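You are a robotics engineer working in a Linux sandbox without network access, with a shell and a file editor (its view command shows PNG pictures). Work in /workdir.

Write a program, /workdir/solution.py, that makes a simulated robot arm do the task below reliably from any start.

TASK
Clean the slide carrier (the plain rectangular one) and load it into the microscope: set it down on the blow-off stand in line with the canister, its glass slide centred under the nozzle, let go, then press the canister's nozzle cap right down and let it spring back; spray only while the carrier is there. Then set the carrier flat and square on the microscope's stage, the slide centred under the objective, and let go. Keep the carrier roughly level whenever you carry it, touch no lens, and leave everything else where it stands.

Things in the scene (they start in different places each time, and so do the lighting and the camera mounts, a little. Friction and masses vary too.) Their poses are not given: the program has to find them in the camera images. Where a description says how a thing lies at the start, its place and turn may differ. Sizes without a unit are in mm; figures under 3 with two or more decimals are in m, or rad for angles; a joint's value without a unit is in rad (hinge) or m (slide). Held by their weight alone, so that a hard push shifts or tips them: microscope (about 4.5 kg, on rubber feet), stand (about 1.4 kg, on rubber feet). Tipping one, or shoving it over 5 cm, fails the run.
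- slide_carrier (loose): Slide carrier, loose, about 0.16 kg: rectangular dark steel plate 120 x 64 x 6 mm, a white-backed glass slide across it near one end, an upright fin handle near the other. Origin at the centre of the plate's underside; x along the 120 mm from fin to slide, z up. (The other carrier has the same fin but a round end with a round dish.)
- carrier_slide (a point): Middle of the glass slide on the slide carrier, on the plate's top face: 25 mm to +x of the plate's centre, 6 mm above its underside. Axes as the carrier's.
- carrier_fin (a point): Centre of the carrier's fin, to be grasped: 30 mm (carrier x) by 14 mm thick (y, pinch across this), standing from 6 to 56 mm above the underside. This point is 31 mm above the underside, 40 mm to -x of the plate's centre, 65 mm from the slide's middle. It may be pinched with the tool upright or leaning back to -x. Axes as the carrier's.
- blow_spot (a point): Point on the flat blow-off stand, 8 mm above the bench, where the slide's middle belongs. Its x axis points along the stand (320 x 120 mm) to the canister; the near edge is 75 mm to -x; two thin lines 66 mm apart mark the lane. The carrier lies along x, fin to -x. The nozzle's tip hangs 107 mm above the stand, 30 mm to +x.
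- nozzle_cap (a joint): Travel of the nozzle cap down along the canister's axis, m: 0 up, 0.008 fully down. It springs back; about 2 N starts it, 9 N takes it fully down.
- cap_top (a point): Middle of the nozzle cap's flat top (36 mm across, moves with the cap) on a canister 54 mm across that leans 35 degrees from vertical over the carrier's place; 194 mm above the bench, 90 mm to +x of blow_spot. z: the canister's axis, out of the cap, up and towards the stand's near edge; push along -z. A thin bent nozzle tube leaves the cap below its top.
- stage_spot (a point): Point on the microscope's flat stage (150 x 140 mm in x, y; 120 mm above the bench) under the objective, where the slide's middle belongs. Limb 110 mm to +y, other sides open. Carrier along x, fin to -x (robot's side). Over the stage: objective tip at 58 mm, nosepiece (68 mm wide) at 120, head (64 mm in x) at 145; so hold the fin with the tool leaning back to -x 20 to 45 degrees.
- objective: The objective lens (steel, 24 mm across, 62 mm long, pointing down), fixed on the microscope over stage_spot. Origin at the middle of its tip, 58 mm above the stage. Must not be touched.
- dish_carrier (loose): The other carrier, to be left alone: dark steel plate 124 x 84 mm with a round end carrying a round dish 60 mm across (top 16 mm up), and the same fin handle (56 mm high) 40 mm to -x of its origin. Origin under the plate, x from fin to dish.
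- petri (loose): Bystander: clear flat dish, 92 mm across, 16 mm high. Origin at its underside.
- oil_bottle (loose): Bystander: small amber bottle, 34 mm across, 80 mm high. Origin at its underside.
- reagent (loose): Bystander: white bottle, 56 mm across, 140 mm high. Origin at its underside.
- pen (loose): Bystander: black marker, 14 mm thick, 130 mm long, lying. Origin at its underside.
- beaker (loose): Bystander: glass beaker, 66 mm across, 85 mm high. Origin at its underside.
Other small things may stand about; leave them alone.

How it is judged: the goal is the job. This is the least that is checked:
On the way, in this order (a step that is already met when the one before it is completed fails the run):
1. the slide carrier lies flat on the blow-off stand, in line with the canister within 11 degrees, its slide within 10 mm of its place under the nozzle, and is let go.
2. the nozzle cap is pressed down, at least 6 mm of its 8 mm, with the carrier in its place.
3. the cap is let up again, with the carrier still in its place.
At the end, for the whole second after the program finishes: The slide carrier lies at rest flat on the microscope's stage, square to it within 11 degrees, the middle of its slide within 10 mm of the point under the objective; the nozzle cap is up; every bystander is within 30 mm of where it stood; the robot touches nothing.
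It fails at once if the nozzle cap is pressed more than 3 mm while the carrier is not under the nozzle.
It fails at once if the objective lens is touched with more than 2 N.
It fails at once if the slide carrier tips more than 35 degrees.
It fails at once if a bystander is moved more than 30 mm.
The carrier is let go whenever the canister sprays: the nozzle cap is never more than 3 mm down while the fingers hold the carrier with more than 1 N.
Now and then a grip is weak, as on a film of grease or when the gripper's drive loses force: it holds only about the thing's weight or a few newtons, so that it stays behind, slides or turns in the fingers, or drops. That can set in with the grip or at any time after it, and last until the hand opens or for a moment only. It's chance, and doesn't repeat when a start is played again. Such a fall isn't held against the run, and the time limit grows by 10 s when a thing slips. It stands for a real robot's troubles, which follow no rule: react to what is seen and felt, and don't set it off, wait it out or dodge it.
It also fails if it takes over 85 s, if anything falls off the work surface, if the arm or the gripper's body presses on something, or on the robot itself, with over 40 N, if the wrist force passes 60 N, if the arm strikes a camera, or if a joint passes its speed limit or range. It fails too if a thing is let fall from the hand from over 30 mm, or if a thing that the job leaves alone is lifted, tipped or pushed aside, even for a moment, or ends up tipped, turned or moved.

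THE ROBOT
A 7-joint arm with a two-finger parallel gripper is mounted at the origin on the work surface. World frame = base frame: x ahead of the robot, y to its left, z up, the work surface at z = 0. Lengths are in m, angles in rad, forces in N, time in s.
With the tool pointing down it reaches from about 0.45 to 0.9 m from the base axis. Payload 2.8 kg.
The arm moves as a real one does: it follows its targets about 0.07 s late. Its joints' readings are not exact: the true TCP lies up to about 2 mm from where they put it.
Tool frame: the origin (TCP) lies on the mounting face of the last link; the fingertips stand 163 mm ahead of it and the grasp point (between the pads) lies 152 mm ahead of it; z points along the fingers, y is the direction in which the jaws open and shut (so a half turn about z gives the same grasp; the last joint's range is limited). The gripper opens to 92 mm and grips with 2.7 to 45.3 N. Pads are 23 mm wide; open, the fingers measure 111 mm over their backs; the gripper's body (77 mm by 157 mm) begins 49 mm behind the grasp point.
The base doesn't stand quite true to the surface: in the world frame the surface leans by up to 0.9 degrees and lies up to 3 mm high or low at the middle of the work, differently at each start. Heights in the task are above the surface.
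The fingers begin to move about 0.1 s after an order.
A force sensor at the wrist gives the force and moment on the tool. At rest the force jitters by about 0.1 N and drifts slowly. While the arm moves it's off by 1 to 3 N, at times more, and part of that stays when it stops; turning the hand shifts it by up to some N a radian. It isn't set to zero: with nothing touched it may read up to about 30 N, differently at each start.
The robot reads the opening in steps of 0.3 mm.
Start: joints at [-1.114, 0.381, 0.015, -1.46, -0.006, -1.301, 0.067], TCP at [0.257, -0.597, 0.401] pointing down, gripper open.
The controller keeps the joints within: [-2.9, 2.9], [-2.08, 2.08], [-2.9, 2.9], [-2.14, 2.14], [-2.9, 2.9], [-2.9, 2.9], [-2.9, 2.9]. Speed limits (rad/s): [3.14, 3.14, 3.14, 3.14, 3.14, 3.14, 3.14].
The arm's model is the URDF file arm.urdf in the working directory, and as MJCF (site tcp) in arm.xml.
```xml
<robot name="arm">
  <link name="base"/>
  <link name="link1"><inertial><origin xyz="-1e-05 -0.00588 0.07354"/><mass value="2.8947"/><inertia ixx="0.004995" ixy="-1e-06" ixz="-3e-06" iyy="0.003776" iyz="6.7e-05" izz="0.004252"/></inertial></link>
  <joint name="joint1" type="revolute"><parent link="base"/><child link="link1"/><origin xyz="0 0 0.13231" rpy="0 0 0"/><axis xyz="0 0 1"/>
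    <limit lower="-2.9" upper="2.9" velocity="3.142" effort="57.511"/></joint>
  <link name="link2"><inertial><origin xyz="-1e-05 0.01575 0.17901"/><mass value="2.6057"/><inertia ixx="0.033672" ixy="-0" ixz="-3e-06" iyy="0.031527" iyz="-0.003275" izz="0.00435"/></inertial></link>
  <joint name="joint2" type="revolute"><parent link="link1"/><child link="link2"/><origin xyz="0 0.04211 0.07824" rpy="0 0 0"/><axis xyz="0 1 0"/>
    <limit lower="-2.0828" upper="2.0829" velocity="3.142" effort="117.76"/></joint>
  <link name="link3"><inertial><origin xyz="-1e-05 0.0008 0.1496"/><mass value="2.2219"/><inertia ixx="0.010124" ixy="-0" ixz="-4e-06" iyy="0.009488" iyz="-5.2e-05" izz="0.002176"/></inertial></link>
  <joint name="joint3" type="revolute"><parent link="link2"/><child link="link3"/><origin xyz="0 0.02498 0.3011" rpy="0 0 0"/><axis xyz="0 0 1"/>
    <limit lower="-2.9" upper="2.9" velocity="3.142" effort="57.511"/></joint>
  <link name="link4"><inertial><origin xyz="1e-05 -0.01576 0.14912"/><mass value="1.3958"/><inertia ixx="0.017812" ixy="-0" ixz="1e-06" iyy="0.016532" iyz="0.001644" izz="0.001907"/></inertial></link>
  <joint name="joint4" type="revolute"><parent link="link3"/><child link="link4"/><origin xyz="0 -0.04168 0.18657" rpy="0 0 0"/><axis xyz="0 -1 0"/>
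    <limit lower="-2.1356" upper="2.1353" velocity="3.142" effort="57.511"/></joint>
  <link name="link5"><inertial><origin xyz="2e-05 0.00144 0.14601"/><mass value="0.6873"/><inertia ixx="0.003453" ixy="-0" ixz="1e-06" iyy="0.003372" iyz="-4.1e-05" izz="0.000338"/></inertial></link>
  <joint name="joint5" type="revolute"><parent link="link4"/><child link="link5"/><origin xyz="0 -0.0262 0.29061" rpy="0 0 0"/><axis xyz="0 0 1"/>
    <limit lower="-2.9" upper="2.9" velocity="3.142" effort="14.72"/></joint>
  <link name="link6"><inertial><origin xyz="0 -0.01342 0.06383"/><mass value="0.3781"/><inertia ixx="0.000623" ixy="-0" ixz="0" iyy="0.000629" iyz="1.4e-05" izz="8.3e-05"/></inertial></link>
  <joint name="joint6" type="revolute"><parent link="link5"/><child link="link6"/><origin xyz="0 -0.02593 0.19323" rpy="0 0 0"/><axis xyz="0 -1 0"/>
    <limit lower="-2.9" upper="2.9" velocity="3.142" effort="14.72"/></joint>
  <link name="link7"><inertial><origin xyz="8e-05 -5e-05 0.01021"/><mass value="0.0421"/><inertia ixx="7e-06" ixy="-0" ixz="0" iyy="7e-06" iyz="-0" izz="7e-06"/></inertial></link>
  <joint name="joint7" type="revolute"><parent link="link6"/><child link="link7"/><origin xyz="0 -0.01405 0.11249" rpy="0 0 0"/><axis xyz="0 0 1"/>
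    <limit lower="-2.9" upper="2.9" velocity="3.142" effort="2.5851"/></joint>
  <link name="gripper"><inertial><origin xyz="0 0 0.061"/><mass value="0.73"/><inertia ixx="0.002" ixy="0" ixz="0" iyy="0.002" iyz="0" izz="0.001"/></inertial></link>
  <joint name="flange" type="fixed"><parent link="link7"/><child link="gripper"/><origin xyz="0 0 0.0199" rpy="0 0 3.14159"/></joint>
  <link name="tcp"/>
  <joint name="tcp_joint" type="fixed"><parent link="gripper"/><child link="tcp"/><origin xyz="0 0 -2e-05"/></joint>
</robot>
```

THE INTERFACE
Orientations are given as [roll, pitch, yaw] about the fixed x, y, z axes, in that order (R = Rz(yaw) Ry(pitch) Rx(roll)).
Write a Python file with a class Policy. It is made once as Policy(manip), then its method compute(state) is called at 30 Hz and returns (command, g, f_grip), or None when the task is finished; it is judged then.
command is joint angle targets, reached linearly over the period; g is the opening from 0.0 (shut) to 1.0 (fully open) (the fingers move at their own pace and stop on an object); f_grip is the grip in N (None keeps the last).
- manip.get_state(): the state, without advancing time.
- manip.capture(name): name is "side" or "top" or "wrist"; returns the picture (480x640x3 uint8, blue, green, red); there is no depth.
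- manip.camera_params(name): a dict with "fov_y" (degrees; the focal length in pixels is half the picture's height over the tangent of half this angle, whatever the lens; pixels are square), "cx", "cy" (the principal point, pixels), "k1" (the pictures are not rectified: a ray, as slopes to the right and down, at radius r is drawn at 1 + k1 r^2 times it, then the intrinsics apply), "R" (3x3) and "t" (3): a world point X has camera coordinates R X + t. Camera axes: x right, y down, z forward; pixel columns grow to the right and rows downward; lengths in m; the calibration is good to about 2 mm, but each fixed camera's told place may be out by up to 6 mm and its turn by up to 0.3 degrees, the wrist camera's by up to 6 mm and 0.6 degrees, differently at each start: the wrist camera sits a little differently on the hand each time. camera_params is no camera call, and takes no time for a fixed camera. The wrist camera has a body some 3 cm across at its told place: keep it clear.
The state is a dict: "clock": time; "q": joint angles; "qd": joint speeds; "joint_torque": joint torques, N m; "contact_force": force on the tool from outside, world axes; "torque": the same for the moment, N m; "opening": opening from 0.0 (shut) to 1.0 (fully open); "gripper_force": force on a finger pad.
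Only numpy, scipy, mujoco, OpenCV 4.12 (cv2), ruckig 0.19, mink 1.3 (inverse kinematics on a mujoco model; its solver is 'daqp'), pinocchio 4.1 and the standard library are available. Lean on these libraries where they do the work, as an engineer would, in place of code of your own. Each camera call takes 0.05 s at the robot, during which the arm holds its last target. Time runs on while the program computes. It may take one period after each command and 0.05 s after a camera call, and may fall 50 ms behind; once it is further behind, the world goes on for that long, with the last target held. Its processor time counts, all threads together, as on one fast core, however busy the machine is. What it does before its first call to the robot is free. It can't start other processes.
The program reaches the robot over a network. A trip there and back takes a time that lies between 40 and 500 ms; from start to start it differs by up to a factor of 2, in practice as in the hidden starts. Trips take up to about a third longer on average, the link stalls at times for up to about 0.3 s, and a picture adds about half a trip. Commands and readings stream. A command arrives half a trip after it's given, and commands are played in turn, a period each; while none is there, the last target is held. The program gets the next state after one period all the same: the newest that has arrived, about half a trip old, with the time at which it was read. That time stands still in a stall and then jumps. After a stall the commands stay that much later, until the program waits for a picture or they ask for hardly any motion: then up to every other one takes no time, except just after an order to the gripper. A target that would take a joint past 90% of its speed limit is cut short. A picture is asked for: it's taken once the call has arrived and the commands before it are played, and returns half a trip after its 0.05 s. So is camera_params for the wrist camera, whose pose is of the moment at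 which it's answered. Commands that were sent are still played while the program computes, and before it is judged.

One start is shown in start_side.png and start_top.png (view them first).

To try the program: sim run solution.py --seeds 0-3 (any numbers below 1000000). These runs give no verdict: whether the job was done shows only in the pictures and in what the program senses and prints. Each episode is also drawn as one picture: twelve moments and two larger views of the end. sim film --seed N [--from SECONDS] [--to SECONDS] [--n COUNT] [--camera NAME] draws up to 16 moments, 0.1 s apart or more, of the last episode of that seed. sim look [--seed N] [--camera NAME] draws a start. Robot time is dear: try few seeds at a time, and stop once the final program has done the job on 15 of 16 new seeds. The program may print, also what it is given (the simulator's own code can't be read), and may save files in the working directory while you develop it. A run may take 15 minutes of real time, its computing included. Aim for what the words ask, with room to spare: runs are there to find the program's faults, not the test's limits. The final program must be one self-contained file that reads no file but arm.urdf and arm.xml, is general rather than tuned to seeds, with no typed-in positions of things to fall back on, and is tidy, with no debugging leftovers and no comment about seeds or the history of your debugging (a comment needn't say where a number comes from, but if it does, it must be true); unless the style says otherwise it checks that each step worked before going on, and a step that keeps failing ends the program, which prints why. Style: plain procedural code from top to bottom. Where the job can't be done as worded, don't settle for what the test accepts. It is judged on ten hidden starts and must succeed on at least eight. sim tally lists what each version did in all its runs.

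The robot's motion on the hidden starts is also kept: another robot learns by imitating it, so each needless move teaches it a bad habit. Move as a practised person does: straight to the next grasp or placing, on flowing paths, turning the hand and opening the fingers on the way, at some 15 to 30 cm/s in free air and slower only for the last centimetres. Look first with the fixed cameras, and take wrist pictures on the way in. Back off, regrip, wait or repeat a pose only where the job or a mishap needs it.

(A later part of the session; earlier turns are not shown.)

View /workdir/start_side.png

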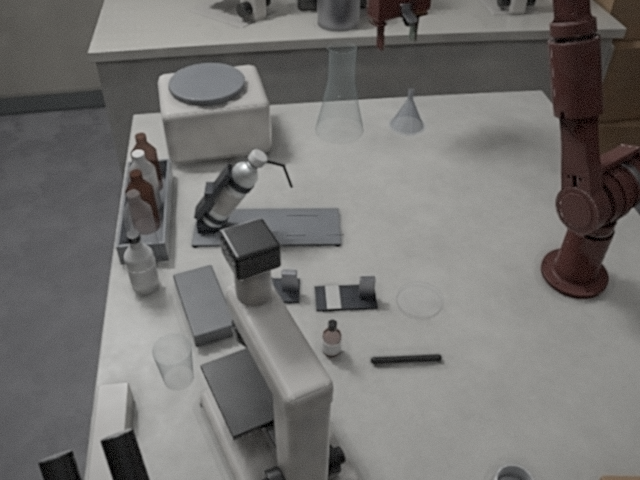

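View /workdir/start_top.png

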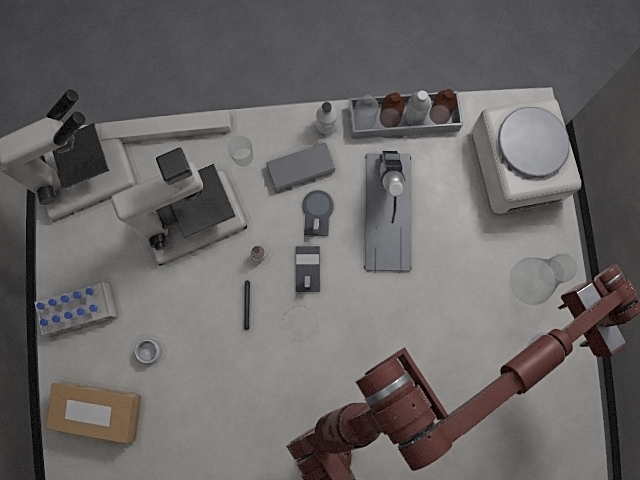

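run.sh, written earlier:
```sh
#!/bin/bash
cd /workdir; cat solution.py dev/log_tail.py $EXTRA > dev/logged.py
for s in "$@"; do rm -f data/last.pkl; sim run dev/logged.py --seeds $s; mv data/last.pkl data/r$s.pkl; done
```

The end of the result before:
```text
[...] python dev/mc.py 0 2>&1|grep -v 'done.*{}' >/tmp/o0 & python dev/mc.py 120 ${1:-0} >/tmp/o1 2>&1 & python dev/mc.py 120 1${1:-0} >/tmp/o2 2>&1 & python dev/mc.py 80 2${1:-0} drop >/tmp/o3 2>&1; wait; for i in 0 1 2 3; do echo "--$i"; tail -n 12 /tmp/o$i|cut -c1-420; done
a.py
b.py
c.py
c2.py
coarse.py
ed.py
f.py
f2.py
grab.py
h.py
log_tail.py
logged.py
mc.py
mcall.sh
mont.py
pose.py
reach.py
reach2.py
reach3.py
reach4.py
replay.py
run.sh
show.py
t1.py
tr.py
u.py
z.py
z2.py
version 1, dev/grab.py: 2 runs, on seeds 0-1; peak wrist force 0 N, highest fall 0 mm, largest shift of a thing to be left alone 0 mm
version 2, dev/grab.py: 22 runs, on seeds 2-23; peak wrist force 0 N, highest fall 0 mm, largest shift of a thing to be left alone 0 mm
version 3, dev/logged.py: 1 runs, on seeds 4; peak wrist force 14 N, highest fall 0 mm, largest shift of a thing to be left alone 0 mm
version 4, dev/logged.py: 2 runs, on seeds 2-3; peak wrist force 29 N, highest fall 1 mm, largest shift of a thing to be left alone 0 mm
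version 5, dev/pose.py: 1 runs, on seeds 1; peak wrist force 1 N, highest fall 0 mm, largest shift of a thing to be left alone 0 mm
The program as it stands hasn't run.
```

```bash
cd /workdir && sed -n 895,930p solution.py; cat dev/mc.py
```

```bash
cd /workdir && dev/run.sh 2 2>&1 | tail -30 | cut -c1-250; python dev/tr.py 2
```

```text
def job():
    start_scene()
    calibrate_wrist()
    survey()
    loading = yield from insist(clean_slide)
    yield from insist(load_microscope, loading)
    yield from move([within_reach(shifted(robot.pose, ahead=-0.012, up=0.030))])


def run(link):
    robot.link = link
    robot.q, robot.opening = np.array(robot.state["q"]), 1.0
    T = forward(robot.q)
    robot.pose = np.r_[apply(T, [0, 0, GRASP_AHEAD]), heading(T), 0.0, 0.0, robot.q[1] - robot.q[2]]
    try:
        yield from job()
        print("done")
    except Failure as reason:
        print(f"stopped: {reason}")


class Policy:
    def __init__(self, manip):
        self.steps = run(manip)

    def compute(self, state):
        robot.state = state
        return next(self.steps, None)
"""Kinematic dry run of solution.py over random layouts, with an approximate collision model."""
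import sys,time,io,contextlib;sys.path.insert(0,'/workdir')
from u import *
import solution as S
x=open('/workdir/arm.xml').read()
def add(body,g):
    global x
    i=x.index('>',x.index(f'<body name="{body}"'))+1;x=x[:i]+g+x[i:]
add('link3','<geom name="a_upper" type="capsule" fromto="0 0 -.2 0 0 .187" size=".06"/>')
add('link4','<geom name="a_elbow" type="sphere" size=".085"/><geom name="a_fore" type="capsule" fromto="0 -.026 0 0 -.026 .484" size=".045"/>')
add('link6','<geom name="a_wrist" type="capsule" fromto="0 0 0 0 -.014 .1" size=".042"/>')
add('gripper','<geom name="h_body" type="box" pos="0 0 .052" size=".021 .0785 .051"/><geom name="h_brk" type="box" pos="-.038 0 .079" size=".018 .036 .024"/><geom name="h_cam" type="sphere" pos=".0846 .0248 .0211" size=".017"/><geom name="h_fing" type="box" pos="0 0 .133" size=".0125 .03 .03"/>')
x=x.replace('</worldbody>','''<body name="stand" mocap="true"><geom name="s_tube1" type="capsule" fromto=".03 0 .107 .046 0 .161" size=".003"/><geom name="s_tube2" type="capsule" fromto=".08 0 .172 .046 0 .161" size=".003"/>
<geom name="s_cap" type="cylinder" fromto=".09 0 .186 .1015 0 .1696" size=".018"/><geom name="s_can" type="capsule" fromto=".121 0 .142 .21 0 .015" size=".029"/></body>
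<body name="scope" mocap="true"><geom name="m_stage" type="box" pos="0 0 -.006" size=".075 .07 .006"/><geom name="m_base" type="box" pos="0 .04 -.105" size=".09 .135 .015"/><geom name="m_obj" type="cylinder" pos="0 0 .089" size=".012 .031"/><geom name="m_nose" type="cylinder" pos="0 0 .1325" size=".034 .0125"/>
<geom name="m_head" type="box" pos="0 .065 .17" size=".032 .1 .025"/><geom name="m_cube" type="box" pos="0 0 .245" size=".03 .03 .05"/><geom name="m_limb" type="box" pos="0 .137 .03" size=".032 .027 .15"/></body>
<body name="car" mocap="true"><geom name="c_plate" type="box" pos=".037 0 -.042" size=".06 .032 .003"/><geom name="c_fin" type="box" pos="-.003 0 -.014" size=".015 .007 .025"/></body></worldbody>''')
m=mujoco.MjModel.from_xml_string(x);d=mujoco.MjData(m)
G={m.geom(i).name:i for i in range(m.ngeom)}
pairs=[(a,b) for a in G for b in G if a[0] in 'ahc' and b[0] in 'sm' and (a,b) not in(('h_fing','s_tube2'),('h_fing','s_cap'),('h_fing','s_can'),('c_plate','m_stage'),('c_fin','m_stage'))]
def setm(i,T):
    d.mocap_pos[i]=T[:3,3];mujoco.mju_mat2Quat(d.mocap_quat[i],T[:3,:3].ravel().copy())
def layout(rng):
    while 1:
        st=rng.uniform([.40,-.38,-.37],[.525,-.155,.05]);sc=rng.uniform([.43,.18,-.06],[.645,.34,.48]);c=rng.uniform([.49,-.17,-.7],[.71,.16,.7])
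        if np.hypot(*st[:2])<.46 or np.hypot(*sc[:2])<.49: continue
        C=S.apply(S.frame(*c[:2],rz=c[2]),[[a,b,0] for a in(-.06,0,.06) for b in(-.032,.032)])
        a=S.apply(np.linalg.inv(S.frame(*st[:2],rz=st[2])),C);b=S.apply(np.linalg.inv(S.frame(*sc[:2],rz=sc[2])),C)
        if a[:,1].min()<.08 or np.any((b[:,1]>-.115)&(abs(b[:,0])<.11)): continue
        return c,st,sc
Q0=np.array([-1.114,0.381,0.015,-1.46,-0.006,-1.301,0.067])
def episode(c,st,sc,keep=None,drop=None):
    true={'car':S.frame(*c[:2],rz=c[2])@S.frame(*S.PINCH),'held':None}
    def start_scene():
        S.scene.x,S.scene.cov=np.zeros(48),np.eye(48);S.scene.middle,S.scene.hold=np.zeros(3),None
        S.believe('stand',[*st[:2],.008,0,0,st[2]],[1]*6);S.believe('scope',[*sc[:2],.12,0,0,sc[2]],[1]*6);see()
    def see(*a): S.believe_lying(true['car'],[1]*6)
    S.start_scene=start_scene;S.calibrate_wrist=S.survey=lambda:None;S.see_lying_carrier=S.find_lost_carrier=see;S.see_held_carrier=lambda t:None
    p=S.Policy(None);state=dict(q=Q0,opening=1.,gripper_force=0,contact_force=np.zeros(3),torque=np.zeros(3),clock=0)
    setm(0,S.frame(*st[:2],.008,rz=st[2]));setm(1,S.frame(*sc[:2],.12,rz=sc[2]));cap=S.apply(S.frame(*st[:2],.008,rz=st[2]),S.CAP)
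    best={};Q=[];out=io.StringIO();n=0;P=[]
    with contextlib.redirect_stdout(out):
      while (r:=p.compute(state)) is not None:
        q,g,f=r;T=S.forward(q);gp=S.apply(T,[0,0,.152]);near=np.linalg.norm(gp-true['car'][:3,3])<.028
        o=state['opening']+np.clip(g-state['opening'],-.04,.04);F=np.zeros(3)
        if near and o<=.152:
            o=.152
            if true['held'] is None: true['held']=np.linalg.inv(T)@true['car'];true['held'][1,3]=0;n+=1
        elif true['held'] is not None:
            true['held']=None;see();true['car']=S.where('carrier')
        if true['held'] is not None:
            true['car']=T@true['held'];pen=S.surface_under(true['car'])[1][2,3]+.045-true['car'][2,3];F[2]=10000*max(pen,0) if pen<.01 else 0
            if drop is not None and len(Q)*S.PERIOD>drop:
                drop=None;true['held']=None;h=S.scene.hold;x0=S.scene.x.copy();see();true['car']=S.where('carrier');S.scene.hold=h;S.scene.x=x0;o=0.
        tip=S.apply(T,[0,0,.163]);pen=(tip-cap)@T[:3,2]
        if np.linalg.norm(tip-cap)<.02 and pen>0: F=-T[:3,2]*(2+875*pen+10000*max(pen-.008,0))
        Q.append(q);P.append(gp);state=dict(q=q,opening=o,gripper_force=f*(true['held'] is not None),contact_force=F,torque=np.zeros(3),clock=len(Q)/30)
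        if len(Q)%2==0:
            d.qpos[:]=q;setm(2,true['car']);mujoco.mj_kinematics(m,d)
            for a,b in pairs:
                if np.linalg.norm(d.geom_xpos[G[a]]-d.geom_xpos[G[b]])>m.geom_rbound[G[a]]+m.geom_rbound[G[b]]+.03: continue
                v=mujoco.mj_geomDistance(m,d,G[a],G[b],.03,None)
                if v<0 and a=='h_body' and b=='m_head': v=S.room_from(S.HEAD,S.robot.pose)
                if v!=0 and v<best.get((a,b),(.03,))[0]: best[a,b]=(v,len(Q)/30)
    Q=np.array(Q) if len(Q)>3 else np.zeros((4,7))
    if keep is not None: keep.update(Q=Q,P=np.array(P))
    return out.getvalue().strip().split('\n')[-1],len(Q)/30,n,round(S.robot.pose[5])*100+round(np.degrees(S.robot.pose[4])),np.abs(np.diff(Q,axis=0)).max()*30,np.abs(np.diff(Q,2,axis=0)).max()*900,np.abs(Q).max(0),best
if __name__=='__main__':
    rng=np.random.default_rng(int(sys.argv[2]) if len(sys.argv)>2 else 0);A=np.load('/workdir/data/coarse.npy');N=int(sys.argv[1])
    L=[tuple(a[:,1:4]) for a in A] if N==0 else [layout(rng) for _ in range(N)]
    W={};H=[];R=[]
    for i,l in enumerate(L):
        msg,T,n,spin,v,acc,qm,best=episode(*l,drop=rng.uniform(5,26) if len(sys.argv)>3 else None);H.append(spin);R.append((T,n,spin>100,v,acc,msg=='done'))
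        low={f'{a}-{b}':(round(x*1000),round(t,1)) for (a,b),(x,t) in best.items() if x<.009}
        for k,(x_,t) in best.items(): W.setdefault(k,[]).append(x_)
        if N==0 or low or msg!='done': print(i,np.round(np.ravel(l),2),msg,f'T={T:.1f} grasps={n} spin={spin} v={v:.1f} a={acc:.0f}',low)
    print(np.unique(H,return_counts=True),'mean',np.mean(R,0),'max',np.max(R,0))
    print({f'{a}-{b}':round(min(v)*1000) for (a,b),v in W.items()})
```

```text
seed 2: ran (23.25 s, 0.57 s of it while the program computed)
  peaks (forces smoothed over 0.04 s; joint_speed as a share of its limit): {'wrist_N': 19.58, 'joint_speed': 0.57}
  printed:
      0.38 fit wrist {'fingers': 1.0}
      0.56 fit top {'stand': 0.71, 'scope': 0.87, 'carrier': 0.97}
      3.88 fit wrist {'carrier': 0.99}
      7.51 fit wrist {'carrier': 0.99, 'stand': 0.88} [-0.2 -0.1 -0.2 -0.5  2.  -1.4]
      9.38 fit wrist {'carrier': 1.0, 'stand': 0.56}
    carrier on the stand: 1.0 mm and 0.1 degrees off
    cap pressed 8.8 mm with 18.9 N
      17.54 fit wrist {'carrier': 0.94, 'scope': 0.96} [-0.3  0.2 -2.6  0.9 11.3 -2.4]
      21.27 fit wrist {'carrier': 1.0, 'scope': 0.93}
    carrier on the scope: 1.0 mm and 0.3 degrees off
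    done
      bench [ 0.  -0.  -1.5  6.9 -3.1  0. ] wrist [0.7 4.  4.6 1.4 2.  3.6] pose [ 0.38  0.18  0.18 -0.01  0.24  3.14  2.67]
seed 2 drawn, picture: /workdir/pics/film_29_2.png
1 run
cpu [(np.float64(0.0), 0.52), (np.float64(3.7), 0.05), (np.float64(5.2), 0.03), (np.float64(7.2), 0.1), (np.float64(9.2), 0.18), (np.float64(15.0), 0.05), (np.float64(17.2), 0.1), (np.float64(20.9), 0.07)]
```

View /workdir/pics/film_29_2.png

View /workdir/pics/b.png

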